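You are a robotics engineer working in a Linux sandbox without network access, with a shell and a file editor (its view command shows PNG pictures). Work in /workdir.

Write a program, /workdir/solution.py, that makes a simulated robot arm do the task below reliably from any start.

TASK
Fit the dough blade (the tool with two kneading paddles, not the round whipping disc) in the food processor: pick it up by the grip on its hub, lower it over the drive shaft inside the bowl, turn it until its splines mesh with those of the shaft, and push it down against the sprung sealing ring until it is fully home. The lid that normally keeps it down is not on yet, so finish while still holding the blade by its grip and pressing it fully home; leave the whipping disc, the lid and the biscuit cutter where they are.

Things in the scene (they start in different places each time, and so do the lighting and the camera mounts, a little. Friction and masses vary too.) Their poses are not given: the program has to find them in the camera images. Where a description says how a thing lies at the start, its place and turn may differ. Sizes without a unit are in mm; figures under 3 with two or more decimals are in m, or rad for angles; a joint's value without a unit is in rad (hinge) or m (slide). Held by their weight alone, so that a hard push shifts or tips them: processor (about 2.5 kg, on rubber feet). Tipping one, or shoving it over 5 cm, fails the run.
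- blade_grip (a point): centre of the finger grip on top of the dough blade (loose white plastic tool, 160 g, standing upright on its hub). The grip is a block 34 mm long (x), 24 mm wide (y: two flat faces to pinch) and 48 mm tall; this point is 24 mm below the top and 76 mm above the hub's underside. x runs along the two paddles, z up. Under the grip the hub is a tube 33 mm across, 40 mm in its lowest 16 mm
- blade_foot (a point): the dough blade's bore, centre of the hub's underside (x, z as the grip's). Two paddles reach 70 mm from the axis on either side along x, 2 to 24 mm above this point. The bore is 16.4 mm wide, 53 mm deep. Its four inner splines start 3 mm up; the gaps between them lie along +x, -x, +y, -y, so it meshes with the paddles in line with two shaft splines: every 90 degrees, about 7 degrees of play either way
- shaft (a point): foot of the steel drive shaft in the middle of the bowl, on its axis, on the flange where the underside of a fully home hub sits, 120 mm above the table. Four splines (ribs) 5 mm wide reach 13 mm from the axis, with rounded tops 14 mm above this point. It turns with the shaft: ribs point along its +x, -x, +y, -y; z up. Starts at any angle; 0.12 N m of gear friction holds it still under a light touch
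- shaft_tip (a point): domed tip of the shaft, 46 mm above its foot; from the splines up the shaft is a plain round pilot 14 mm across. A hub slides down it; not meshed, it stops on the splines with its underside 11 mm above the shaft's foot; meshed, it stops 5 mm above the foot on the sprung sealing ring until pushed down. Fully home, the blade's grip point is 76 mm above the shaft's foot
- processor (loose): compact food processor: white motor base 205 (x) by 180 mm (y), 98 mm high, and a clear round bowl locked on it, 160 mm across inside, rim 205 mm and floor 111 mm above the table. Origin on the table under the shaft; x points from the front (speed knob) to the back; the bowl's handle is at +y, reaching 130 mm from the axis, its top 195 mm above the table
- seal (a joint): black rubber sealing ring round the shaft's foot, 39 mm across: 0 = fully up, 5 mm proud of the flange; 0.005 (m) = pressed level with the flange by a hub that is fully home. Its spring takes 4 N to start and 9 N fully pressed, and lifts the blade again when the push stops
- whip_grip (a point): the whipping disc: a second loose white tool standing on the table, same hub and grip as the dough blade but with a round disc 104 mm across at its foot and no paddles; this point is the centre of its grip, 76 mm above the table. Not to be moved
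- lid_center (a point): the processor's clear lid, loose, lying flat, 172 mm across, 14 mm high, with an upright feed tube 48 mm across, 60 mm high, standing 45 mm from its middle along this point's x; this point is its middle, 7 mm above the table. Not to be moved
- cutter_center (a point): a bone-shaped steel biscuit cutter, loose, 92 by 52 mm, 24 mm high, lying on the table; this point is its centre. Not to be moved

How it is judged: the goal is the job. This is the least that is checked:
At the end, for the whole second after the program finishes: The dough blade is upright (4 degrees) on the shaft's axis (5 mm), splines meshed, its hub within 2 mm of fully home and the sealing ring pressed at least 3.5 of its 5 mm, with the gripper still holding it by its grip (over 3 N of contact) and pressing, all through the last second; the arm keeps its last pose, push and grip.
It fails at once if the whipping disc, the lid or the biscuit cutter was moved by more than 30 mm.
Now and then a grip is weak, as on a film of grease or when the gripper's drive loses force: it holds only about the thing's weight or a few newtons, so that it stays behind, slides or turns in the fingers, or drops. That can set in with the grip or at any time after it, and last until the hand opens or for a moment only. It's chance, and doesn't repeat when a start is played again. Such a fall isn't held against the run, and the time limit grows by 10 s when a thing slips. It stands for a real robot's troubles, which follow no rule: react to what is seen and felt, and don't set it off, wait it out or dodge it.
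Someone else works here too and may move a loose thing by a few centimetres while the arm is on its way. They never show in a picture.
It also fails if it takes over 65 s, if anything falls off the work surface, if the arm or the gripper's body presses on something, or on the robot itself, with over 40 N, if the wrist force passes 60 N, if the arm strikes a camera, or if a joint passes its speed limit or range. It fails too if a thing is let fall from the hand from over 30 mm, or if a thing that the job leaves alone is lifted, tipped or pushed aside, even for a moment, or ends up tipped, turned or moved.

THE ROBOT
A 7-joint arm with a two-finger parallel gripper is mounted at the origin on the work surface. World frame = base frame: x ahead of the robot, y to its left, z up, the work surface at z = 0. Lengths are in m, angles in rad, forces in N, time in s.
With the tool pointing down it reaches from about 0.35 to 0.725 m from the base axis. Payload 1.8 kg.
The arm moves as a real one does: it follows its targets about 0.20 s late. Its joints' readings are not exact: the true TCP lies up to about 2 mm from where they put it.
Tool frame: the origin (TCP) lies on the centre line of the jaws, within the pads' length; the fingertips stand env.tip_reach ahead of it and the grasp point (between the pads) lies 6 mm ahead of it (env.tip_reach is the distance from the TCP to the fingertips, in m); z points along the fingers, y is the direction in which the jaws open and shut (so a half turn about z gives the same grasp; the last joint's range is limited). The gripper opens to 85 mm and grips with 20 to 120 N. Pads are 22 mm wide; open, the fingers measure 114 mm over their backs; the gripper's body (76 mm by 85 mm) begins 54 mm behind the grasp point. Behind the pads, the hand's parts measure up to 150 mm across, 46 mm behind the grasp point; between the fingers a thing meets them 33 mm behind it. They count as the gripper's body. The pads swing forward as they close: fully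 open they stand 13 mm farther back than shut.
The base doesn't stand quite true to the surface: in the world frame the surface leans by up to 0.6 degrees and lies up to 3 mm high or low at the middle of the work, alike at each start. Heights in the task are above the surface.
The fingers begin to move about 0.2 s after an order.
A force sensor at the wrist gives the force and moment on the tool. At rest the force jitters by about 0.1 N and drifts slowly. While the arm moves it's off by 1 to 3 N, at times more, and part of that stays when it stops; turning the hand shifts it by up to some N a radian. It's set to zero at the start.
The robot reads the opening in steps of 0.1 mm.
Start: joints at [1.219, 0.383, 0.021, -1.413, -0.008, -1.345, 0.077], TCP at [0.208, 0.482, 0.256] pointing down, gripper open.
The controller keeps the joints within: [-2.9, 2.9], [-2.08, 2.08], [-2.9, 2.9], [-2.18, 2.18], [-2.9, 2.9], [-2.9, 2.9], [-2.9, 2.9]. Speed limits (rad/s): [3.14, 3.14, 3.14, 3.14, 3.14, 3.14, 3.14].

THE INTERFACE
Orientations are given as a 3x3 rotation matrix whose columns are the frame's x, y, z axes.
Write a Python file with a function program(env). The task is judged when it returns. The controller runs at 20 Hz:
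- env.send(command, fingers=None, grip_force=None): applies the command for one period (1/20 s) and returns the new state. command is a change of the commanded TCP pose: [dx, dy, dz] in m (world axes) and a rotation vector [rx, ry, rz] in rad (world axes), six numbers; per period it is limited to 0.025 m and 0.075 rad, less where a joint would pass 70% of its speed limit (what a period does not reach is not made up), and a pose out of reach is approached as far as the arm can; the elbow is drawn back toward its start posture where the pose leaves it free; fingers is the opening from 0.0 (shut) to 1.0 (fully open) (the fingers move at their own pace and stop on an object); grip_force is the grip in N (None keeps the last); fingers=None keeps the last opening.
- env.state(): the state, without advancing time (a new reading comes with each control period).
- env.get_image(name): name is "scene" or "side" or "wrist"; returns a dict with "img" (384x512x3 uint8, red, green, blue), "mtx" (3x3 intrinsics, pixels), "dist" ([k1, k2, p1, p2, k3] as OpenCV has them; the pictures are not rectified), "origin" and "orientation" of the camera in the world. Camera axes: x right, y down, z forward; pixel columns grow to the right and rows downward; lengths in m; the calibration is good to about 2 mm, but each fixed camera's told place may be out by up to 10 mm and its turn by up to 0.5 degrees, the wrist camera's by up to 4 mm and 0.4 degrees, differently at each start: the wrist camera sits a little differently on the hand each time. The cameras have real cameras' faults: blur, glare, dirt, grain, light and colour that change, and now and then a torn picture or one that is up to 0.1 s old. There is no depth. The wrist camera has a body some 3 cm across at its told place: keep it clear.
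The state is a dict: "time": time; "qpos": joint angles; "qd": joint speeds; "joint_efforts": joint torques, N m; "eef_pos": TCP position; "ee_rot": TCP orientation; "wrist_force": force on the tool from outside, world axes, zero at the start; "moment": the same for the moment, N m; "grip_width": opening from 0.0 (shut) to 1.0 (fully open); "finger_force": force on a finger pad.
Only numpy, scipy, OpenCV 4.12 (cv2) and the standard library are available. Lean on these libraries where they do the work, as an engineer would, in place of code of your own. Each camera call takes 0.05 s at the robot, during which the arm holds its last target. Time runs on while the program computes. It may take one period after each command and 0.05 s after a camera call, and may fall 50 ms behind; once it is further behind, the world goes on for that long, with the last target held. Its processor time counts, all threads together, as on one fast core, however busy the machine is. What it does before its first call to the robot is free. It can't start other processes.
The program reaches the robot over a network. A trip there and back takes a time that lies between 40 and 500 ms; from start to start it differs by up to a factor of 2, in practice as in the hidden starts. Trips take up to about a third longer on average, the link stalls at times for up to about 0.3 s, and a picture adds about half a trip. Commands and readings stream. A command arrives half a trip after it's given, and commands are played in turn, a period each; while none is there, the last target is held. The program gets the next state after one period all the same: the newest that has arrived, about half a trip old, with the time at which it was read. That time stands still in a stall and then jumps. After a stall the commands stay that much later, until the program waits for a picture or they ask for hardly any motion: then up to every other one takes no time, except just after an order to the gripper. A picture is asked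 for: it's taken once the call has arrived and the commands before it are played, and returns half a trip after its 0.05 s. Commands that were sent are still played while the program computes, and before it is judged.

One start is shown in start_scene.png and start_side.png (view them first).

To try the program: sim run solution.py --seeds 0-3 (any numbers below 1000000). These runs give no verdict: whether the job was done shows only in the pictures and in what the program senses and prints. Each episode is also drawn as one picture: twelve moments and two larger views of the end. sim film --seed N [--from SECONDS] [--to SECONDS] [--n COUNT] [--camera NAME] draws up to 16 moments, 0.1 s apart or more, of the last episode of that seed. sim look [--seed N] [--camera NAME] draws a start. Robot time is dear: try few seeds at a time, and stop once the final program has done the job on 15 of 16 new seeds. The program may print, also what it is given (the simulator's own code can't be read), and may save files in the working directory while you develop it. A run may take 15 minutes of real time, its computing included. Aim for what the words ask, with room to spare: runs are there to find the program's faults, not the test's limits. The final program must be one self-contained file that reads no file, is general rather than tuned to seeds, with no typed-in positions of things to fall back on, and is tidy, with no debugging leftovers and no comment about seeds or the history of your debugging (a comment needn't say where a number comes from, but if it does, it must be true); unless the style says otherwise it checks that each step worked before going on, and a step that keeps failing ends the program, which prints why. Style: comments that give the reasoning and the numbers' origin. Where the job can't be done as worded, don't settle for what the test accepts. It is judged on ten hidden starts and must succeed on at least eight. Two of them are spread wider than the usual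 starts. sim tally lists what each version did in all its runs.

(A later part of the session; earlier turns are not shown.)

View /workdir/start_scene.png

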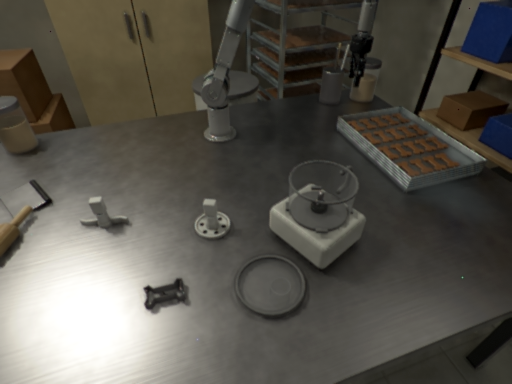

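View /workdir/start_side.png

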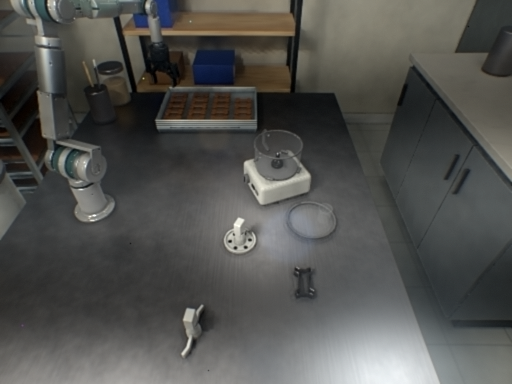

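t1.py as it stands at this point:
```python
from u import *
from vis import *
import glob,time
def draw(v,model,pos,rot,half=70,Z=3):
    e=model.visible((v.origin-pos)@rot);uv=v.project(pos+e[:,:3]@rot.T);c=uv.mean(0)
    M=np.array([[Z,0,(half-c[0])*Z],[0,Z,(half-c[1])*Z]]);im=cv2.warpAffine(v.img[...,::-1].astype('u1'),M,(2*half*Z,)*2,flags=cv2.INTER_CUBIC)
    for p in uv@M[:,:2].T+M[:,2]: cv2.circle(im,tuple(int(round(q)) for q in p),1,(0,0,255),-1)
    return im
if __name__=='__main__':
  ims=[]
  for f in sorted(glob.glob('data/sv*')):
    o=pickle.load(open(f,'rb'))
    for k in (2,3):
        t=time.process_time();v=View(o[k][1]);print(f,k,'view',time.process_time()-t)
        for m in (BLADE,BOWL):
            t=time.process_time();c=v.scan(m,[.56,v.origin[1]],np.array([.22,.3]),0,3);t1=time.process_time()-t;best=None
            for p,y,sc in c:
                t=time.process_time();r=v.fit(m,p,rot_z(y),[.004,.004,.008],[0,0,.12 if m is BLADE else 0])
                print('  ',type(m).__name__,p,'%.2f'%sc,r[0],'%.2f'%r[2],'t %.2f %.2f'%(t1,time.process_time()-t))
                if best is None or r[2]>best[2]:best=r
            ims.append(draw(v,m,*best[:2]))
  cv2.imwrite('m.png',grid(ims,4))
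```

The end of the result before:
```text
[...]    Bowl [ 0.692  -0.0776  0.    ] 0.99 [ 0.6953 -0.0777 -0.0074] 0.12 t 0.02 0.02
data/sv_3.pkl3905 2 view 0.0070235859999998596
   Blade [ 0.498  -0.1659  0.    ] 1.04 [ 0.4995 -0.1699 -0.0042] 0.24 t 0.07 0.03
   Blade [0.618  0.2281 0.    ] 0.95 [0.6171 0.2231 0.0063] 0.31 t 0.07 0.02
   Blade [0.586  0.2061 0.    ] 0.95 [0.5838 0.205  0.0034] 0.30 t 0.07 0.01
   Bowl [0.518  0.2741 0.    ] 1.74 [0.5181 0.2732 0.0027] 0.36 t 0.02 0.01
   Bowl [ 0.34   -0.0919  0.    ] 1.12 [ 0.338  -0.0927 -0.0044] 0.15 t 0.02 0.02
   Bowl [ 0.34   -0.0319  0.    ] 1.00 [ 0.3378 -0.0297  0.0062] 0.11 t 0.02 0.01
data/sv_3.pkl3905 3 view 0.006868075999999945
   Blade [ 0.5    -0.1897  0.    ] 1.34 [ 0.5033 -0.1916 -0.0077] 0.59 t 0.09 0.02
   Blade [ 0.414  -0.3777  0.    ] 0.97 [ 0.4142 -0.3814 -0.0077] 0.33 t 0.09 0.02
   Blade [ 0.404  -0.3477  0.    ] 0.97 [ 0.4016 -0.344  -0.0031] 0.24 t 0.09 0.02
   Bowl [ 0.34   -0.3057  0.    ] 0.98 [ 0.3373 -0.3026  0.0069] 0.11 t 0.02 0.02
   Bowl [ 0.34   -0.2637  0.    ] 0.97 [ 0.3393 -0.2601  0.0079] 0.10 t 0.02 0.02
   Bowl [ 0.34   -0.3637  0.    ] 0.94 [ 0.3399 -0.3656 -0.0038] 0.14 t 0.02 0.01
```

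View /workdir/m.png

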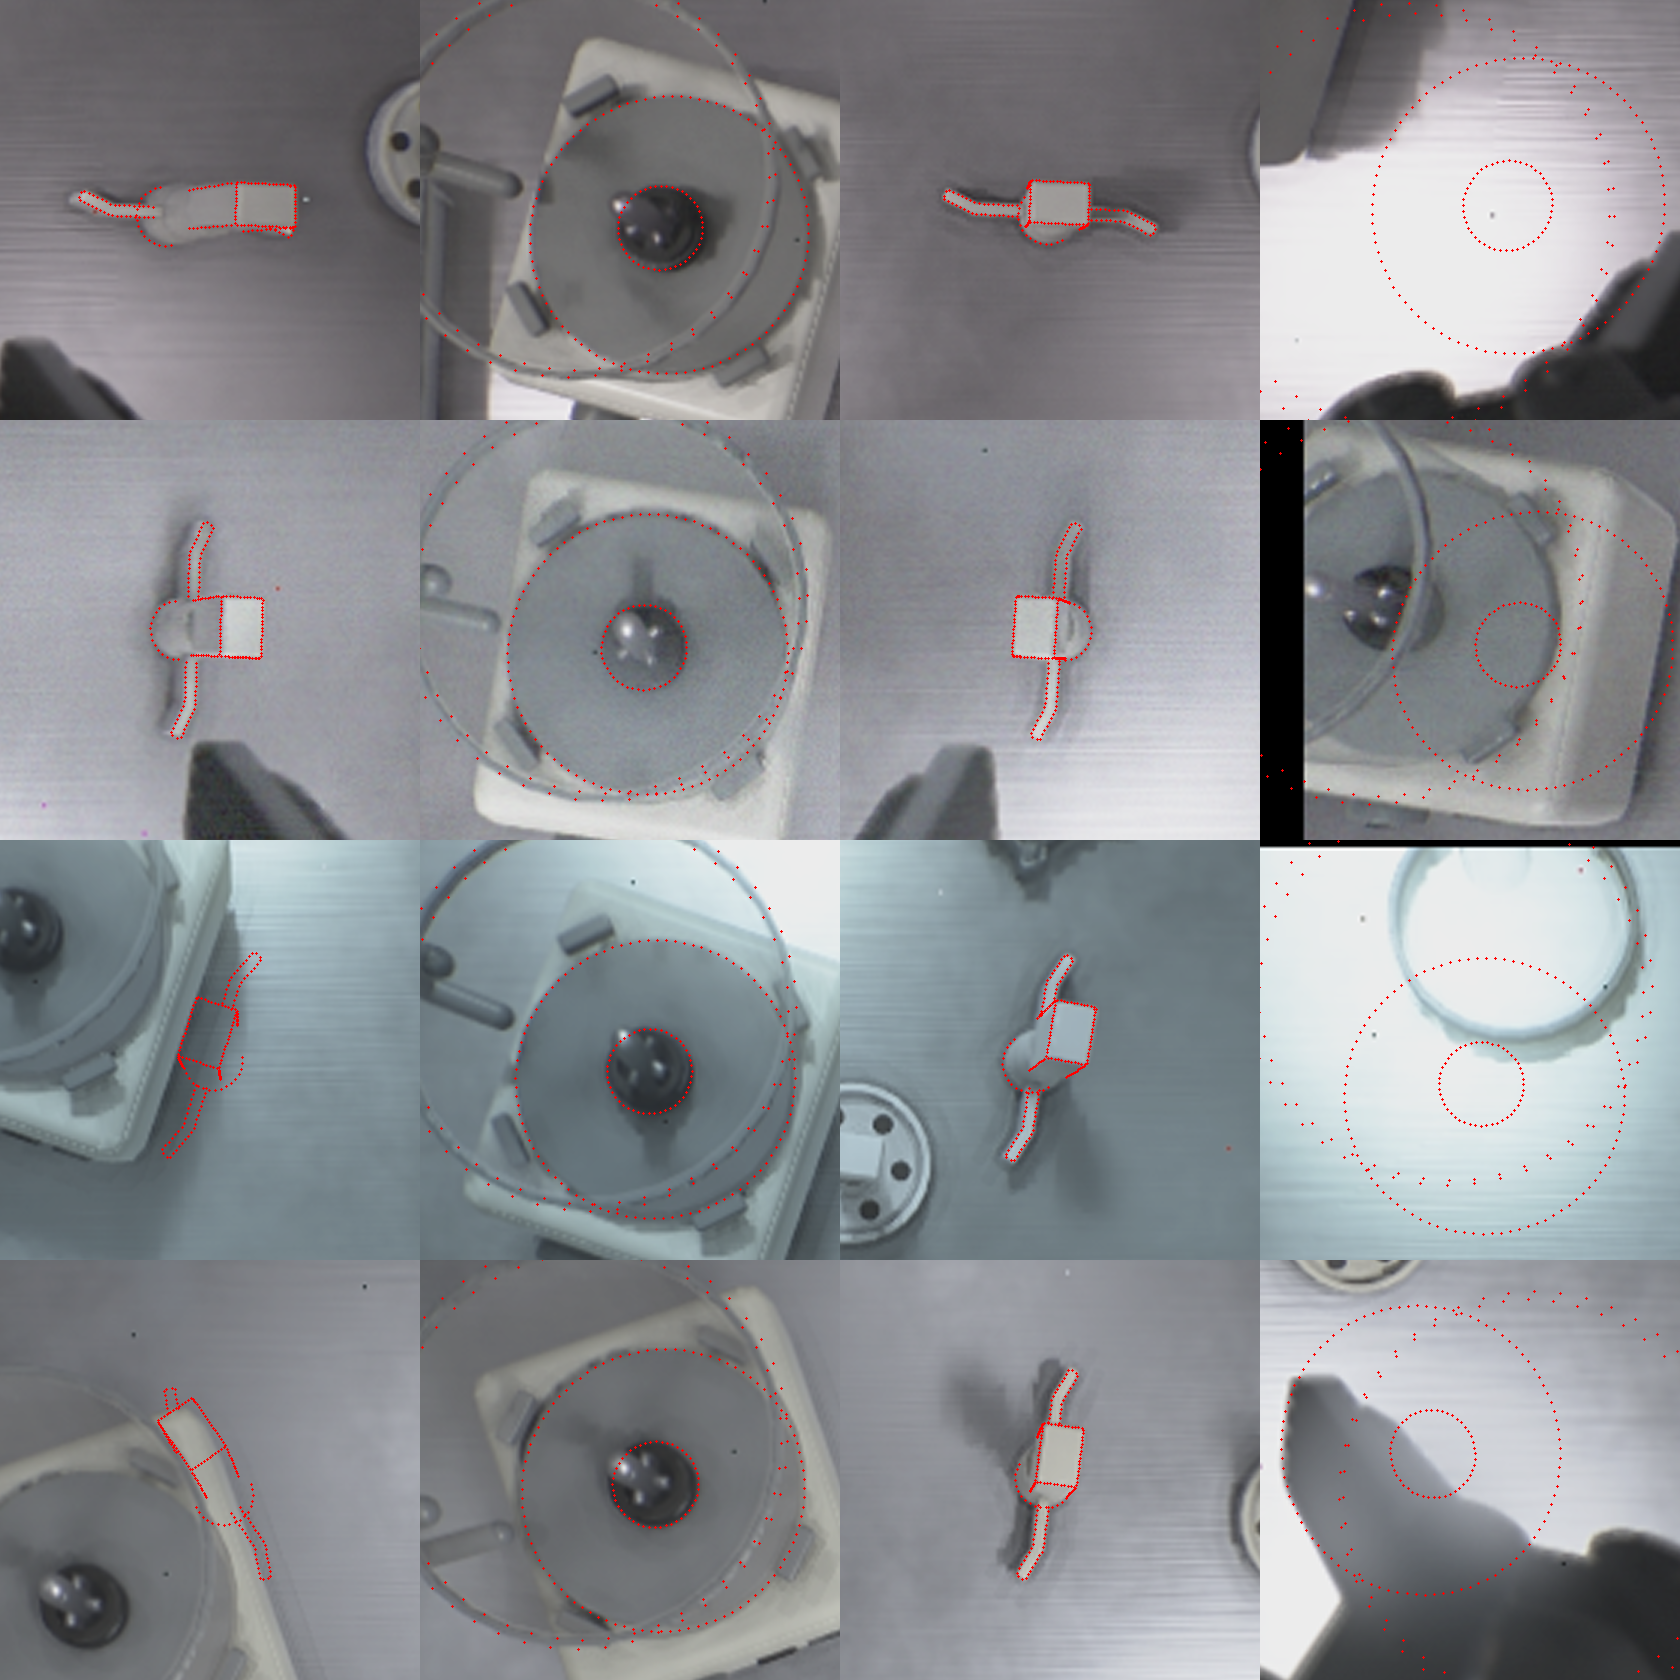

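```bash
cd /workdir; cat > t2.py <<'E'
from t1 import *
from scipy.optimize import minimize
o,l=pickle.load(open('data/ex2.pkl','rb'))
V=[View(o[k][1]) for k in (5,6,7,8,9)]
def pad(t,knee,tipx,tipy,z0,z1,z2,z3,sg):
    e=np.array([tipx-knee,tipy]);e=e/np.hypot(*e);n=np.array([-e[1],e[0]]);k=np.array([n[0]/(1+n[1]),1]);tip=np.array([tipx,tipy])
    p=np.array([[20, t], [knee,0]+t*k, tip+t*n, tip-t*n, [knee,0]-t*k, [20, -t]])*sg
    f=lambda i,za,j,zb:line(np.r_[p[i],za]*MM,np.r_[p[j],zb]*MM,1.5*MM)
    return np.vstack([f(0,z0,1,z1),f(1,z2,2,z3),f(2,z3,3,z3),f(3,z3,4,z2),f(4,z1,5,z0)])
def sc(x,get=False):
    m=Blade(gx=x[4],gy=x[5]);m.edges=np.vstack([m.levels[0],m.edges[sum(map(len,m.levels)):],pad(*x[6:14],1),pad(*x[6:10],*x[14:18],-1)])
    pos=x[:3]*MM;R=rot_z(np.radians(x[3]))
    if get:return m,pos,R
    return -sum(v.support(m.visible((v.origin-pos)@R),pos[None],R[None],v.field+v.wide_field)[0] for v in V)
x=np.array([540.5,-257.9,-4,17.5,16.7,11.7,3.5,49,69.5,-9]+[20]*8,float)
for i in range(2):
    r=minimize(sc,x,method='Powell',bounds=[(a-d,a+d) for a,d in zip(x,[2,2,3,2,1,1,1,3,3,3]+[7]*8)],options=dict(xtol=.05,ftol=1e-4));x=r.x;print(x,r.fun)
m,p,R=sc(x,1)
ims=[draw(v,m,p,R,90) for v in V]
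O=pickle.load(open('data/sv_2.pkl3906','rb'));ims.append(cv2.resize(O[1][1]['img'][230:290,215:275,::-1],(540,540),interpolation=cv2.INTER_CUBIC))
cv2.imwrite('m.png',grid(ims,3))
E
time python3 t2.py
```

View /workdir/m.png

```text
[ 540.9721 -258.0399   -2.5453   17.8162   15.7319   11.8508    3.7903   49.2012   69.9238   -8.6444   22.7928   21.6525   22.5766   22.8687   21.0375
   19.386    19.376    18.4467] -4.77003
[ 540.9586 -258.0629   -2.8086   17.8065   15.3927   11.8564    3.8192   49.1597   70.0066   -8.4582   22.1249   22.2955   23.9336   24.5212   19.5441
   19.5441   20.1079   18.0194] -4.7991686

real	0m4.273s
user	0m4.773s
sys	0m0.064s
```

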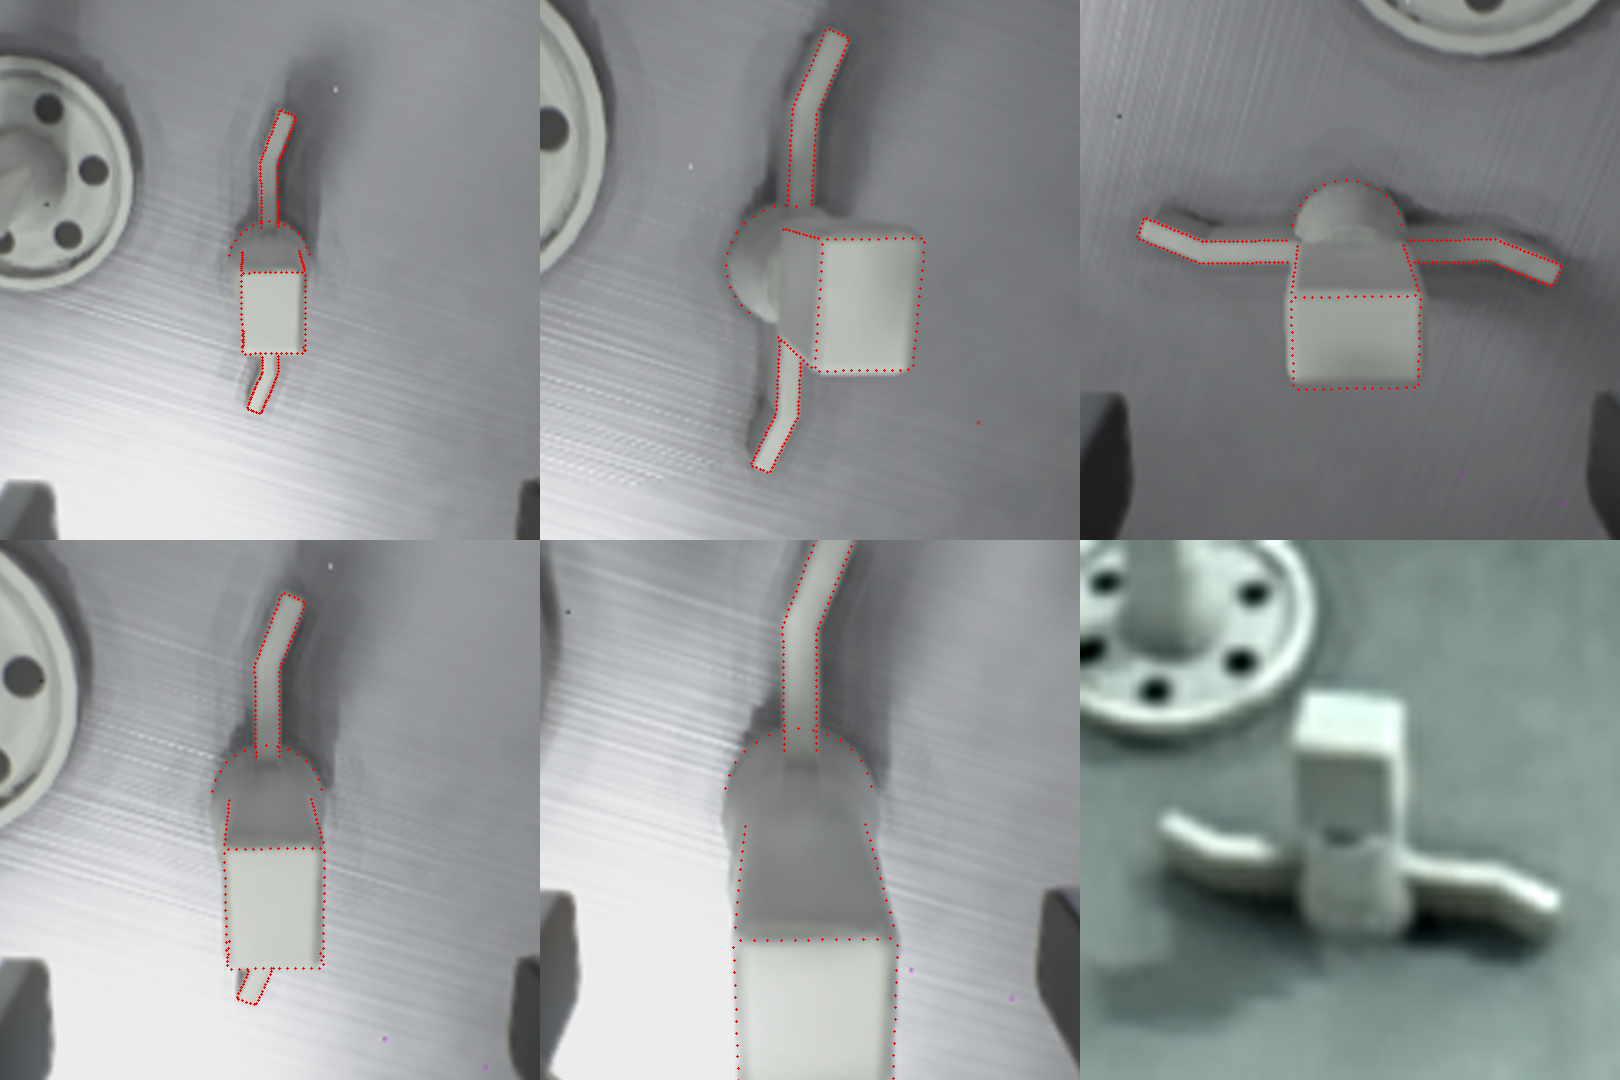

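```bash
cd /workdir; cat > solution.py <<'E'
"""Fit the dough blade on the food processor's drive shaft and hold it pressed home.

1. Survey the table with the wrist camera; look straight down the shaft to read its splines.
2. Pick the blade up by its grip and check that it came along.
3. Carry it over the bowl, turned to match the splines, and line hub and shaft up in one picture:
   the camera's mounting error shifts both alike, so it drops out.
4. Lower it by feel, turn it if it stands on the splines, press it home, and check the result.
"""
from collections import deque, namedtuple

import cv2
import numpy as np
from scipy.optimize import differential_evolution
from scipy.spatial.transform import Rotation

cv2.setNumThreads(1)  # the time of all threads is charged, so more of them gain nothing

MM = 1e-3
PERIOD = 0.05
UP = np.array([0.0, 0.0, 1.0])

# Sizes from the task's description.
GRIP_HEIGHT = 76 * MM  # grip point above the blade's foot
GRIP_WIDTH = 24 * MM
FLANGE_HEIGHT = 120 * MM  # shaft's foot above the table
RIM_HEIGHT = 205 * MM
TIP_HEIGHT = 46 * MM  # this and the next two: above the shaft's foot
ON_SPLINES = 11 * MM
ON_SEAL = 5 * MM
FULL_OPENING = 85 * MM

# The grasp point lies 6 mm ahead of the TCP. Holding 1 mm high leaves about equal room between
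# fingertips and hub (6 mm) and between grip and palm (8 mm).
TCP_OVER_FOOT = GRIP_HEIGHT + 7 * MM
APPROACH_OPENING = 0.75  # 20 mm free on either side of the grip, yet slim enough beside the disc
GRIP_FORCE = 80.0
STIFFNESS = 3500.0  # N/m: measured, the arm pushing down on the shaft
SEARCH_PUSH = 7.0  # N: even with a friction of 1, 7 N at 11 mm won't drag the shaft (0.12 N m) round
HOME_PUSH = 18.0  # N: twice what the seal's spring takes


class Failure(Exception):
    """A step can't be done; the message says why."""


class Slip(Exception):
    """The blade is no longer firmly in the fingers."""


def rot_z(angle):
    return Rotation.from_rotvec([0, 0, angle]).as_matrix()


def hand_down(yaw, tilt=0.0):
    """Tool pointing down with its x axis along yaw, then tipped toward that side by tilt."""
    return rot_z(yaw) @ np.diag([1.0, -1.0, -1.0]) @ Rotation.from_rotvec([0, tilt, 0]).as_matrix()


def yaw_of(rot):
    return np.arctan2(rot[1, 0], rot[0, 0])


def bearing(pos):
    return np.arctan2(pos[1], pos[0])


def nearest(angle, period, wanted):
    """The angle + n * period that is closest to the one wanted."""
    return angle + period * np.round((wanted - angle) / period)


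def angle_between(a, b):
    return Rotation.from_matrix(a @ b.T).magnitude()


def apart(a, b):
    """Distance as seen from above."""
    return np.hypot(a[0] - b[0], a[1] - b[1])


# ------------------------------------------------------------------------------------- shapes
# White plastic on shiny steel is now brighter, now darker than its background, so things are
# found by their edges alone. Edges are rows of (point, unit tangent) in the thing's own frame.

def polyline(corners, step):
    """Edges along corners given in mm, one every step mm."""
    corners = np.asarray(corners, float)
    rows = []
    for a, b in zip(corners, corners[1:]):
        length = np.linalg.norm(b - a)
        count = max(2, round(length / step))
        share = (np.arange(count)[:, None] + 0.5) / count
        rows.append(np.hstack([(a + share * (b - a)) * MM, np.tile((b - a) / length, (count, 1))]))
    return np.vstack(rows)


def circle(radius, z, count):
    """Edges round a level circle given in mm."""
    a = np.arange(count) * 2 * np.pi / count
    points = np.c_[radius * np.cos(a), radius * np.sin(a), np.full(count, z)] * MM
    return np.c_[points, -np.sin(a), np.cos(a), np.zeros(count)]


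class BladeShape:
    """The dough blade, origin at its foot. It looks the same after a half turn."""
    pivot = GRIP_HEIGHT * UP
    yaws = np.radians(np.arange(0, 180, 7.5))
    min_support = 0.38  # in trial pictures the blade got about 0.5, clutter up to 0.33

    def __init__(self):
        # The grip's edges are rounded and show a little inside its 34 x 24 mm. The paddle's bent
        # top face was measured in close-up pictures.
        corners = [(16.3, 11.6), (-16.3, 11.6), (-16.3, -11.6), (16.3, -11.6)]
        top = polyline([(x, y, 99.3) for x, y in corners + corners[:1]], 2)
        paddle = polyline([(20, 3.8, 19), (49.7, 3.8, 20), (71.4, -5.0, 22),
                           (68.6, -12.0, 22), (48.3, -3.8, 20), (20, -3.8, 19)], 3)
        self.levels = [top, np.vstack([paddle, paddle * [-1, -1, 1, -1, -1, 1]])]
        uprights = [polyline([(x, y, 54), (x, y, 98)], 4) for x, y in corners]
        self.edges = np.vstack(self.levels + uprights + [circle(20, 1, 32)])

    def visible(self, eye):
        """The edges that grip and hub don't hide from an eye given in the blade's frame."""
        sight = eye - self.edges[:, :3]
        sight /= np.linalg.norm(sight, axis=1, keepdims=True)
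        x, y, z = (self.edges[:, None, :3] / MM + sight[:, None] * np.arange(2, 130, 2)[:, None]).T
        in_grip = (abs(x) < 15.8) & (abs(y) < 11.1) & (z > 52) & (z < 99)
        in_hub = (z > 0) & (np.hypot(x, y) < np.select([z < 16, z < 52], [19.7, 16.5], 0))
        return self.edges[~(in_grip | in_hub).any(axis=0)]


class BowlShape:
    """The circles round the shaft, origin on the table; radii and heights measured in pictures."""
    pivot = np.zeros(3)
    yaws = [0.0]
    min_support = 0.24  # in trial pictures the bowl got about 0.4, clutter up to 0.2

    def __init__(self):
        rim = np.vstack([circle(82, 203, 48), circle(85.5, 207.3, 48)])
        dark_plate = circle(76.2, 108, 96)
        boss = circle(22.5, 120, 48)
        self.levels = [rim, dark_plate, boss]
        self.edges = np.vstack(self.levels)

    def visible(self, eye):
        return self.edges


BLADE, BOWL = BladeShape(), BowlShape()

# ------------------------------------------------------------------------------------- vision

Sighting = namedtuple("Sighting", "pos rot support")


def edge_field(img, blur):
    """Per pixel (cos 2a, sin 2a) of the gradient's direction a, times a strength from 0 to 1.

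    The doubled angle ignores which side is the brighter. Strength is relative to the neighbouring
    pixels, so faint edges count like strong ones as long as they stand out from the grain.
    """
    smooth = cv2.GaussianBlur(img, (0, 0), blur)
    gx, gy = cv2.Sobel(smooth, -1, 1, 0, scale=1 / 8), cv2.Sobel(smooth, -1, 0, 1, scale=1 / 8)
    xx, yy, xy = (cv2.transform(p, np.full((1, 3), 1 / 3)) for p in (gx * gx, gy * gy, gx * gy))
    power = xx + yy
    grain = 1.0 + 4 * np.median(power[::4, ::4])
    scale = cv2.dilate(power, np.ones((3, 3), np.uint8)) + grain
    return cv2.merge([(xx - yy) / scale, 2 * xy / scale])


class View:
    """One rectified picture with its camera's pose."""

    def __init__(self, shot):
        self.origin = np.asarray(shot["origin"])
        self.to_pixels = shot["mtx"] @ np.asarray(shot["orientation"]).T
        self.img = cv2.undistort(shot["img"], shot["mtx"], shot["dist"]).astype(np.float32)
        self.field = edge_field(self.img, 0.9)
        # A blurred copy is mixed in so that a fit feels an edge from a few pixels off.
        self.soft_field = self.field + cv2.GaussianBlur(self.field, (0, 0), 1.5)

    def project(self, points):
        p = (points - self.origin) @ self.to_pixels.T
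        return (p[..., :2] / p[..., 2:]).astype(np.float32)

    def support(self, edges, pos, rot, field):
        """For each of several poses, how well the picture bears the edges out (1 at best)."""
        turn = rot.transpose(0, 2, 1)
        points = pos[:, None] + edges[:, :3] @ turn
        uv = self.project(points)
        du, dv = (self.project(points + edges[:, 3:] @ turn * MM) - uv).transpose(2, 0, 1)
        cos2, sin2 = cv2.remap(field, uv, None, cv2.INTER_LINEAR).transpose(2, 0, 1)
        return ((cos2 * (dv * dv - du * du) - sin2 * 2 * du * dv) / (du * du + dv * dv + 1e-9)).mean(axis=1)

    def fit(self, shape, pos, rot, shift_mm, turn_deg, population=16):
        """The best pose within +-shift and +-turn of the one given, both along the thing's axes."""
        span = np.r_[np.multiply(shift_mm, MM), np.radians(turn_deg)]
        free = span > 0
        edges = shape.visible((self.origin - pos) @ rot)

        def poses(x):
            step = np.zeros((x.shape[1], 6))
            step[:, free] = x.T * span[free]
            turned = rot @ Rotation.from_rotvec(step[:, 3:]).as_matrix()
            return pos + step[:, :3] @ rot.T + (rot - turned) @ shape.pivot, turned

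        result = differential_evolution(
            lambda x: -self.support(edges, *poses(x), self.soft_field), [(-1, 1)] * free.sum(),
            x0=np.zeros(free.sum()), popsize=population, maxiter=40, tol=0.003, polish=False,
            vectorized=True, updating="deferred", rng=0)
        best_pos, best_rot = poses(result.x[:, None])
        return Sighting(best_pos[0], best_rot[0], self.support(edges, best_pos, best_rot, self.field)[0])

    def scan(self, shape, centre, reach):
        """Likely upright poses within +-reach of centre, best first.

        The picture is laid onto each of the shape's level planes, where a level's outline has the
        same size everywhere and can be slid over it.
        """
        pitch, margin = 2 * MM, 45  # the margin, in cells, holds the widest outline
        cols, rows = np.broadcast_to(np.multiply(reach, 2 / pitch), 2).astype(int)
        corner = centre - np.array([cols / 2 + margin, rows / 2 + margin, 0]) * pitch
        scores = np.zeros((len(shape.yaws), rows, cols), np.float32)
        for level in shape.levels:
            plane = np.c_[[pitch, 0, 0], [0, pitch, 0], corner + level[:, 2].mean() * UP - self.origin]
            plan = cv2.warpPerspective(self.img, self.to_pixels @ plane, (cols + 2 * margin, rows + 2 * margin),
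                                       flags=cv2.INTER_LINEAR | cv2.WARP_INVERSE_MAP,
                                       borderMode=cv2.BORDER_REPLICATE)
            cos2, sin2 = cv2.split(cv2.GaussianBlur(edge_field(plan, 0.7), (0, 0), 0.8))
            for score, yaw in zip(scores, shape.yaws):
                turn = rot_z(yaw).T
                cells = np.rint(level[:, :3] @ turn / pitch).astype(int) + margin
                total = np.zeros_like(score)
                for (i, j, _), (tx, ty, _) in zip(cells, level[:, 3:] @ turn):
                    window = np.s_[j:j + rows, i:i + cols]
                    cv2.scaleAdd(cos2[window], ty * ty - tx * tx, total, total)
                    cv2.scaleAdd(sin2[window], -2 * tx * ty, total, total)
                score += np.sqrt(np.maximum(total / len(level), 0))  # the root rewards all levels matching
        best = scores.max(axis=0)
        peaks = np.argwhere(best == cv2.dilate(best, np.ones((11, 11), np.uint8)))
        for j, i in peaks[np.argsort(-best[tuple(peaks.T)])]:
            yield corner + np.array([i + margin, j + margin, 0]) * pitch, rot_z(shape.yaws[scores[:, j, i].argmax()])

    def find(self, shape, centre, reach, tries=3):
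        """The upright thing standing near centre's height, or None if nothing is convincing."""
        turn = [0, 0, 8 if len(shape.yaws) > 1 else 0]
        fits = [self.fit(shape, pos, rot, [6, 6, 10], turn)
                for _, (pos, rot) in zip(range(tries), self.scan(shape, centre, reach))]
        best = max(fits, key=lambda seen: seen.support)
        return best if best.support > shape.min_support else None

    def spline_angle(self, bowl):
        """Direction of the shaft's ribs, which show as four light spokes on the black seal."""
        angle, radius = np.meshgrid(np.arange(72) * 2 * np.pi / 72, np.linspace(9, 12.5, 6) * MM)
        height = np.full_like(angle, FLANGE_HEIGHT + 13 * MM)
        uv = self.project(bowl + np.dstack([radius * np.cos(angle), radius * np.sin(angle), height]))
        # The logarithm keeps a single glint from outweighing the other ribs.
        light = np.log(cv2.remap(self.img, uv, None, cv2.INTER_LINEAR).mean(axis=2) + 5)
        return np.angle((light * np.exp(4j * angle)).sum()) / 4


# ------------------------------------------------------------------------------------- the arm

class Arm:
    """Keeps track of the commanded pose, as the interface only takes changes of it."""

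    def __init__(self, env):
        self.env = env
        self.state = env.state()
        self.target, self.target_rot = self.pos.copy(), self.rot.copy()
        self.forces = deque([self.state["wrist_force"]], maxlen=4)
        self.zero = np.zeros(3)

    @property
    def pos(self):
        return np.asarray(self.state["eef_pos"])

    @property
    def rot(self):
        return np.asarray(self.state["ee_rot"])

    @property
    def opening(self):
        return self.state["grip_width"] * FULL_OPENING

    @property
    def force(self):
        return np.mean(self.forces, axis=0) - self.zero

    def step(self, shift=(0, 0, 0), turn=(0, 0, 0), **gripper):
        self.target = self.target + shift
        self.target_rot = Rotation.from_rotvec(turn).as_matrix() @ self.target_rot
        self.state = self.env.send(np.r_[shift, turn].astype(float), **gripper)
        self.forces.append(self.state["wrist_force"])

    def wait(self, seconds):
        for _ in range(round(seconds / PERIOD)):
            self.step()

    def tare(self):
        """Zero the force sensor, which shifts with every move. The arm must be at rest and free."""
        self.wait(self.forces.maxlen * PERIOD)
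        self.zero = np.mean(self.forces, axis=0)

    def move(self, *points, rot=None, accel=1.6, watch=None):
        """Go smoothly through the points, rounding the corners, and turn to rot on the longest leg."""
        legs = np.diff([self.target, *points], axis=0)
        lengths = np.linalg.norm(legs, axis=1)
        turn = np.zeros(3) if rot is None else Rotation.from_matrix(rot @ self.target_rot.T).as_rotvec()
        # A minimum-jerk leg peaks at 1.875 L/T and 5.77 L/T^2. Peaks of 0.45 m/s and 1.3 rad/s
        # stay under the controller's limits, beyond which it would drop part of a command.
        times = np.maximum(np.maximum(1.875 * lengths / 0.45, np.sqrt(5.77 * lengths / accel)), 0.2)
        longest = lengths.argmax()
        times[longest] = max(times[longest], 1.875 * np.linalg.norm(turn) / 1.3)
        starts = np.r_[0, np.cumsum(times[:-1] - 0.4 * np.minimum(times[:-1], times[1:]))]
        clock = np.arange(0, starts[-1] + times[-1] + PERIOD, PERIOD)
        u = np.clip((clock[:, None] - starts) / times, 0, 1)
        for share in np.diff(u ** 3 * (10 - 15 * u + 6 * u * u), axis=0):
            self.step(share @ legs, share[longest] * turn)
            if watch:
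                watch()

    def look(self, settle=0.45):
        """Take a wrist picture once the arm, 0.2 s behind its target, has come to rest."""
        self.wait(settle)
        shot = self.env.get_image("wrist")
        self.state = self.env.state()
        return View(shot)

    def resync(self):
        """Make up for commands the arm could not follow. It must be at rest and free."""
        if np.linalg.norm(self.pos - self.target) > 3 * MM or angle_between(self.rot, self.target_rot) > 0.008:
            self.wait(0.3)
            self.target, self.target_rot = self.pos.copy(), self.rot.copy()

    def lean_step(self, lead, floor=-np.inf, turn=0.0):
        """One period of going down with the target held at most lead below the measured height.

        Readings come up to most of a second late, too late to stop on contact. But the arm is a
        spring, so whatever it meets feels no more than STIFFNESS * lead however late they are.
        Sideways it yields, slowly enough not to swing with that delay, so a hub follows the shaft.
        """
        down = np.clip(max(self.pos[2] - lead, floor) - self.target[2], -2 * MM, 1 * MM)
        side = self.force[:2]
        give = (side - np.clip(side, -1.5, 1.5)) * 0.015 * MM
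        self.step(np.r_[np.clip(give, -0.2 * MM, 0.2 * MM), down], turn * UP)

    def lower(self, z, lead, limit=8.0, watch=None):
        """Go down to height z; False if something pushes back with the limit (N) before that."""
        for _ in range(round(10 / PERIOD)):
            if self.force[2] > limit:
                return False
            if self.pos[2] < z + 2.5 * MM:
                return True
            self.lean_step(lead, floor=z)
            if watch:
                watch()
        return False

    def set_fingers(self, opening):
        """Order an opening and wait until the fingers have stopped there or on the blade."""
        self.step(fingers=opening, grip_force=GRIP_FORCE)
        for _ in range(round(2.5 / PERIOD)):
            pinching = opening == 0 and self.state["finger_force"] > 0.7 * GRIP_FORCE
            if pinching or abs(self.state["grip_width"] - opening) < 0.04:
                return
            self.step()


# ------------------------------------------------------------------------------------- the job

class Job:
    # Places of the TCP from which the tilted camera overlooks the arm's reach. The first two cover
    # it; the others show what fingers or glare may have hidden.
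    LOOKOUTS = [(0.37, 0.15), (0.37, -0.17), (0.33, 0.0), (0.33, -0.33), (0.45, -0.1), (0.33, 0.3)]
    EMPTY_HEIGHT = RIM_HEIGHT + 60 * MM  # TCP height at which the fingertips clear the bowl by 35 mm
    CARRY_HEIGHT = RIM_HEIGHT + TCP_OVER_FOOT + 30 * MM  # the blade clears it by 30 mm

    def __init__(self, env):
        self.arm = Arm(env)
        self.bowl = None  # point of the table under the shaft
        self.splines = 0.0
        self.blade = None  # last sighting of the blade standing free
        self.held = None  # sighting of the blade in the tool's frame
        self.camera = None  # camera's place in the tool's frame

    def say(self, text):
        print(f"{self.arm.state['time']:5.1f} s: {text}")

    # --- finding things

    def survey(self, done):
        """Visit the lookouts, nearest first, noting bowl and blade, until done() is true."""
        arm = self.arm
        left = list(self.LOOKOUTS)
        while not done():
            if not left:
                raise Failure(f"can't find the {'processor' if self.bowl is None else 'blade standing upright'}")
            spot = min(left[:2], key=lambda place: apart(place, arm.target))
            left.remove(spot)
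            rise = [np.r_[arm.target[:2], self.EMPTY_HEIGHT]] if arm.target[2] < 0.24 else []
            arm.move(*rise, np.r_[spot, 0.40], rot=hand_down(0, tilt=0.35))
            view = arm.look()
            arm.resync()
            self.camera = (view.origin - arm.pos) @ arm.rot
            centre, reach = np.array([0.53, spot[1], 0]), (0.26, 0.34)
            if self.bowl is None:
                seen = view.find(BOWL, centre, reach)
                self.bowl = seen and seen.pos
            if self.blade is None:
                seen = view.find(BLADE, centre, reach, tries=6)
                # Seen at a slant the outline is less telling, and the processor's edges can mimic it.
                if seen and (self.bowl is None or apart(seen.pos, self.bowl) > 0.13):
                    self.blade = seen

    def inspect_shaft(self):
        """Put the camera plumb over the shaft, where the pilot hides none of the ribs, and read them."""
        arm = self.arm
        for _ in range(4):
            self.survey(lambda: self.bowl is not None)
            rot = hand_down(bearing(self.bowl))
            arm.move(np.r_[(self.bowl - rot @ self.camera)[:2], self.EMPTY_HEIGHT], rot=rot)
            view = arm.look()
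            seen = view.find(BOWL, self.bowl, 0.08, tries=2)
            self.bowl = seen and seen.pos
            if seen and apart(seen.pos, view.origin) < 20 * MM:
                self.splines = view.spline_angle(self.bowl)
                self.say(f"shaft at {self.bowl.round(4)}, splines at {np.degrees(self.splines):.0f} deg")
                return
        raise Failure("can't get a clear look at the shaft")

    # --- picking up

    def grasp_yaw(self):
        """Of the two ways to pinch the grip, the one that keeps wrist and camera out of trouble."""
        yaw = nearest(yaw_of(self.blade.rot), np.pi, bearing(self.blade.pos))
        other = yaw - np.copysign(np.pi, yaw - bearing(self.blade.pos))
        crowded = apart(self.blade.pos + hand_down(yaw) @ self.camera, self.bowl) < 0.16  # handle: 0.13
        return other if crowded and abs(other - bearing(self.blade.pos)) < 2.5 else yaw

    def hover_over_blade(self):
        """Hold the open hand just over the blade, looking again until the blade is where expected."""
        arm = self.arm
        for _ in range(6):
            self.survey(lambda: self.blade is not None)
            expected = self.blade
            hover = expected.pos + (TCP_OVER_FOOT + 70 * MM) * UP  # fingertips 28 mm over the grip
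            far = apart(hover, arm.target) > 0.08
            arm.step(fingers=APPROACH_OPENING)
            arm.move(*([np.r_[hover[:2], self.EMPTY_HEIGHT]] if far else []), hover, rot=hand_down(self.grasp_yaw()))
            self.blade = (arm.look().find(BLADE, expected.pos, 0.08)
                          or arm.look(0).find(BLADE, expected.pos, 0.08))  # the first may have been torn
            arm.resync()
            if self.blade and apart(self.blade.pos, expected.pos) < 15 * MM:
                return
        raise Failure("can't get a steady look at the blade")

    def grasp(self):
        """Go down over the blade's grip and close; True if the fingers hold it as they should."""
        arm = self.arm
        arm.tare()
        yaw = nearest(yaw_of(self.blade.rot), np.pi, yaw_of(arm.rot))
        goal = self.blade.pos + TCP_OVER_FOOT * UP
        arm.move(np.r_[goal[:2], min(arm.target[2], goal[2] + 50 * MM)], rot=hand_down(yaw))
        if not arm.lower(goal[2], lead=10 * MM):
            self.say("the fingers met something on the way down")
            return False
        arm.set_fingers(0.0)
        # The jaws have centred the blade, so it may now seem off by the camera's mounting error.
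        seen = arm.look(0.1).fit(BLADE, self.blade.pos, rot_z(yaw), [5, 7, 5], [0, 0, 3])
        self.held = self.in_tool_frame(seen)
        self.say(f"grip {arm.opening / MM:.1f} mm, {arm.state['finger_force']:.0f} N, foot {(self.held.pos / MM).round(1)}, {seen.support:.2f}")
        return self.pinching() and seen.support > 0.25

    def let_go(self):
        """Open the fingers and rise to the hover height."""
        self.arm.set_fingers(APPROACH_OPENING)
        self.arm.move(self.arm.target + 70 * MM * UP, rot=hand_down(yaw_of(self.arm.target_rot)))
        self.held = None

    def pick_up(self):
        arm = self.arm
        for _ in range(4):
            self.hover_over_blade()
            if self.grasp():
                # A short trial lift: from this height a blade that slips just stands again.
                arm.move(arm.target + 15 * MM * UP, accel=0.5)
                slid, turned = self.track_blade(arm.look(0.3))
                if self.pinching() and slid < 2.5 * MM and turned < np.radians(2):
                    return
                self.say("the blade did not come along")
                arm.move(arm.target - 15 * MM * UP, accel=0.5)
            self.let_go()
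        raise Failure("can't get a firm grip on the blade")

    # --- the blade in the hand

    def in_tool_frame(self, seen):
        return Sighting((seen.pos - self.arm.pos) @ self.arm.rot, self.arm.rot.T @ seen.rot, seen.support)

    def foot(self):
        return self.arm.pos + self.arm.rot @ self.held.pos

    def height(self):
        """Of the hub's underside above the shaft's foot."""
        return self.foot()[2] - self.bowl[2] - FLANGE_HEIGHT

    def pinching(self):
        return abs(self.arm.opening - GRIP_WIDTH) < 4 * MM and self.arm.state["finger_force"] > 0.4 * GRIP_FORCE

    def watch_fingers(self):
        if self.arm.opening < GRIP_WIDTH - 6 * MM:
            raise Slip("the fingers have shut: the blade fell")

    def track_blade(self, view):
        """Find the blade between the fingers again; returns how far it slid and turned."""
        before = self.held
        pos, rot = self.foot(), self.arm.rot @ before.rot
        # Between flat pads it can only slide in their plane and turn about their normal.
        seen = view.fit(BLADE, pos, rot, [1.5, 1, 1.5], [0, 0, 0])
        moved = view.fit(BLADE, pos - 15 * MM * rot[:, 2], rot, [12, 1, 28], [0, 15, 0], population=30)
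        self.say(f"track {seen.support:.2f} {((seen.pos-pos)@rot/MM).round(1)} wide {moved.support:.2f} {((moved.pos-pos)@rot/MM).round(1)} {np.degrees(angle_between(moved.rot,rot)):.1f}")
        if moved.support > seen.support + 0.06:
            self.held = self.in_tool_frame(moved)
        return np.linalg.norm(self.held.pos - before.pos), angle_between(self.held.rot, before.rot)

    def place_foot(self, pos, yaw, *via, watch=None):
        """Bring the blade's foot to pos, the blade upright and turned to yaw."""
        rot = rot_z(yaw) @ self.held.rot.T
        self.arm.move(*via, pos - rot @ self.held.pos, rot=rot, accel=0.9, watch=watch)

    def blade_yaw(self):
        return yaw_of(self.arm.target_rot @ self.held.rot)

    # --- onto the shaft

    def carry(self):
        arm = self.arm
        yaw = nearest(self.splines, np.pi / 2, bearing(self.bowl))
        lift = np.r_[arm.target[:2], self.CARRY_HEIGHT]
        if apart(lift, self.bowl) < 0.26:  # too near the bowl for a rounded corner
            arm.move(lift, accel=0.9, watch=self.watch_fingers)
        self.place_foot(np.r_[self.bowl[:2], self.CARRY_HEIGHT - TCP_OVER_FOOT], yaw, lift, watch=self.watch_fingers)

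    def line_up(self):
        """Bring the hub to just over the shaft's tip, on its axis."""
        arm = self.arm
        for _ in range(7):
            view = arm.look()
            arm.resync()
            self.watch_fingers()
            self.track_blade(view)
            seen = view.find(BOWL, self.bowl, 0.08, tries=2)
            if not seen:
                continue
            self.bowl = seen.pos
            miss = apart(self.foot(), self.bowl)
            self.say(f"bowl {seen.pos.round(4)} {seen.support:.2f} miss {((self.foot()-self.bowl)/MM).round(1)}")
            low = self.height() < TIP_HEIGHT + 16 * MM
            over_tip = self.bowl + (FLANGE_HEIGHT + TIP_HEIGHT + 9 * MM) * UP
            if low and miss < 4 * MM:
                arm.move(arm.target + np.r_[(self.bowl - self.foot())[:2], 0])
                return
            if low or miss < 6 * MM:  # the paddles have 9 mm to spare in the bowl
                self.place_foot(over_tip, self.blade_yaw(), watch=self.watch_fingers)
            else:
                self.place_foot(np.r_[self.bowl[:2], self.foot()[2]], self.blade_yaw(), watch=self.watch_fingers)
        raise Failure("can't line the hub up with the shaft")

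    def tcp_height_for(self, height):
        return self.arm.pos[2] - self.height() + height

    def thread(self):
        """Get the hub onto the pilot, starting over whenever it lands on the tip."""
        arm = self.arm
        for _ in range(4):
            self.line_up()
            arm.tare()
            # 14 mm below the tip the bore has passed the dome, and nothing more can catch.
            if arm.lower(self.tcp_height_for(TIP_HEIGHT - 16 * MM), lead=6 * MM, limit=10, watch=self.watch_fingers):
                arm.lower(self.tcp_height_for(ON_SPLINES + 2 * MM), lead=10 * MM, watch=self.watch_fingers)
                return
            self.track_blade(arm.look(0.1))
            if self.height() < TIP_HEIGHT - 14 * MM:  # it had slid down the pilot ahead of the hand
                return
            self.say("the hub landed on the shaft's tip")
            arm.move(np.r_[arm.target[:2], self.tcp_height_for(TIP_HEIGHT + 9 * MM)])
        raise Failure("the hub won't go onto the shaft")

    def press(self, push):
        """Lean on the blade until it has stopped going down under the push (N); False if it never does."""
        arm = self.arm
        lead = push / STIFFNESS + 1.5 * MM  # the extra overcomes the joints' own friction
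        heights = deque(maxlen=round(0.6 / PERIOD))
        for _ in range(round(7 / PERIOD)):
            arm.lean_step(lead)
            self.watch_fingers()
            heights.append(arm.pos[2])
            error = push - arm.force[2]
            if len(heights) == heights.maxlen and np.ptp(heights) < 0.3 * MM:
                if abs(error) < 1.5 + 0.1 * push:
                    return True
                lead = np.clip(lead + 0.06 * error / STIFFNESS, 0, 11 * MM)
        return False

    def meshed(self):
        # Under a push the hub is either 11 mm up on the splines or within a few mm of home.
        return self.height() < 6.5 * MM

    def mesh(self):
        """Turn the hub on the splines under a light push until it drops between them."""
        arm = self.arm
        lead = arm.pos[2] - arm.target[2]
        start = arm.pos[2]
        # A small misjudgement of the ribs is likeliest, so try one side before the full quarter turn.
        # At 25 deg/s the 14 deg gap takes 0.5 s to pass. Turning on when meshed only turns the shaft.
        rate = np.radians(25) * PERIOD * np.copysign(1, bearing(self.bowl) - self.blade_yaw())
        for turn in [-rate] * 12 + [rate] * 84:
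            arm.lean_step(lead, turn=turn)
            self.watch_fingers()
            if arm.pos[2] < start - 2.5 * MM:
                return

    def regrip_on_shaft(self):
        """Take a fresh grip. The shaft keeps the blade upright meanwhile."""
        arm = self.arm
        arm.move(arm.pos + 2 * MM * UP)
        self.let_go()
        rest = self.bowl + (FLANGE_HEIGHT + (ON_SEAL + ON_SPLINES) / 2) * UP
        for _ in range(3):
            self.blade = arm.look().find(BLADE, rest, 0.015)
            if self.blade:
                if self.grasp():
                    return
                self.let_go()
        raise Failure("can't grip the blade again on the shaft")

    def seat(self):
        """Mesh the splines, press the blade home and check it in a picture."""
        arm = self.arm
        for _ in range(5):
            self.press(SEARCH_PUSH)
            self.say(f"light push {arm.force.round(1)} height {self.height() / MM:.1f}")
            if not self.meshed():
                self.say("the hub stands on the splines: turning it")
                self.mesh()
            steady = self.press(HOME_PUSH)
            slid, _ = self.track_blade(arm.look(0))
            in_place = abs(self.held.pos[2] - TCP_OVER_FOOT) < 9 * MM and slid < 2.5 * MM
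            self.say(f"push {arm.force.round(1)} height {self.height() / MM:.1f}")
            if not (self.pinching() and in_place):
                self.say("the grip gave way: gripping again")
                self.regrip_on_shaft()
            elif steady and self.meshed():
                self.say(f"home: hub at {self.height() / MM:.1f} mm, pressed with {arm.force[2]:.0f} N")
                return
        raise Failure("the blade won't go fully home")

    def run(self):
        self.inspect_shaft()
        for _ in range(3):
            try:
                self.pick_up()
                self.carry()
                self.thread()
                self.seat()
                return
            except Slip as slip:
                self.say(slip)
                self.arm.set_fingers(APPROACH_OPENING)
                self.blade = self.held = None
        raise Failure("the blade keeps slipping out of the fingers")


def program(env):
    job = Job(env)
    try:
        job.run()
    except Failure as failure:
        job.say(f"giving up: {failure}")
E
cat > wrap.txt <<'E'


_program = program
def program(env):
    import pickle, os, time
    log=[];shots=[]
    class P:
        tip_reach=env.tip_reach
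        def state(s): return env.state()
        def send(s,c,**k):
            r=env.send(c,**k);log.append((np.array(c),k,r));return r
        def get_image(s,n):
            r=env.get_image(n);shots.append((n,r,env.state()));return r
    try: _program(P())
    finally:
        name='data/run_%d_%d.pkl'%(len(os.listdir('data')),os.getpid())
        pickle.dump((shots,log),open(name,'wb'));print(name)
E
cat > go.sh <<'E'
cat solution.py $2 wrap.txt > dev.py; sim run dev.py --seeds $1
E
sh go.sh 5-6
```

```text
seed 5: ran (39.06 s, 0.96 s of it while the program computed)
  peaks (forces smoothed over 0.04 s; joint_speed as a share of its limit): {'wrist_N': 25.51, 'joint_speed': 0.41}
  printed:
      4.6 s: shaft at [ 0.5407  0.3057 -0.0036], splines at 28 deg
     12.4 s: grip 28.1 mm, 79 N, foot [ 2.9  1.  80.9], 0.46
     18.4 s: grip 23.0 mm, 80 N, foot [ 0.5  1.3 84.4], 0.55
     19.4 s: track 0.53 [ 0.1 -0.2 -0.5] wide 0.53 [ 0.2 -0.2 -0.4] 0.0
     23.9 s: track 0.50 [ 0.6 -0.1  0.6] wide 0.50 [ 0.7 -0.1  0.4] 0.1
     23.9 s: bowl [ 0.5398  0.3061 -0.0048] 0.41 miss [-2.000e-01 -8.000e-01  2.386e+02]
     25.3 s: track 0.54 [1.  0.2 1.5] wide 0.54 [1.  0.2 1.3] 0.1
     25.3 s: bowl [ 0.5397  0.306  -0.0045] 0.34 miss [-1.000e+00  1.000e-01  1.733e+02]
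     34.8 s: light push [-0.6 -0.  11.5] height -1.5
     37.6 s: track 0.52 [0.3 0.4 0.3] wide 0.52 [0.3 0.4 0.4] 0.0
     37.6 s: push [-3.4 -1.2 21.2] height -1.7
     37.6 s: home: hub at -1.7 mm, pressed with 21 N
    data/run_7_7000.pkl
seed 6: ran (29.64 s, 0.9 s of it while the program computed)
  peaks (forces smoothed over 0.04 s; joint_speed as a share of its limit): {'wrist_N': 27.52, 'joint_speed': 0.47}
  printed:
      4.6 s: shaft at [0.5388 0.2052 0.0013], splines at 34 deg
     10.3 s: grip 23.0 mm, 80 N, foot [ 3.9  1.3 76.6], 0.49
     11.3 s: track 0.48 [-0.1 -0.  -0.3] wide 0.48 [ 0.4  0.1 -0.8] 0.6
     14.3 s: track 0.41 [-0.1  0.6 -0.2] wide 0.45 [ 0.1  0.9 -3. ] 1.2
     14.3 s: bowl [0.5385 0.2055 0.0009] 0.40 miss [  0.6  -2.8 233.1]
     15.7 s: track 0.48 [0.4 0.1 1.5] wide 0.49 [ 1.   0.4 -3.5] 3.9
     15.7 s: bowl [0.5386 0.2055 0.001 ] 0.35 miss [ -0.6  -0.4 173.8]
     25.6 s: light push [ 0.1  0.3 13.3] height 1.4
     28.2 s: track 0.52 [0.2 0.  0.3] wide 0.53 [0.1 0.2 1.1] 1.0
     28.2 s: push [-2.1 -0.6 21.3] height 1.3
     28.2 s: home: hub at 1.3 mm, pressed with 21 N
    data/run_6_7001.pkl
seed 5 drawn, picture: /workdir/pics/film_8_5.png
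seed 6 drawn, picture: /workdir/pics/film_8_6.png
2 run
```

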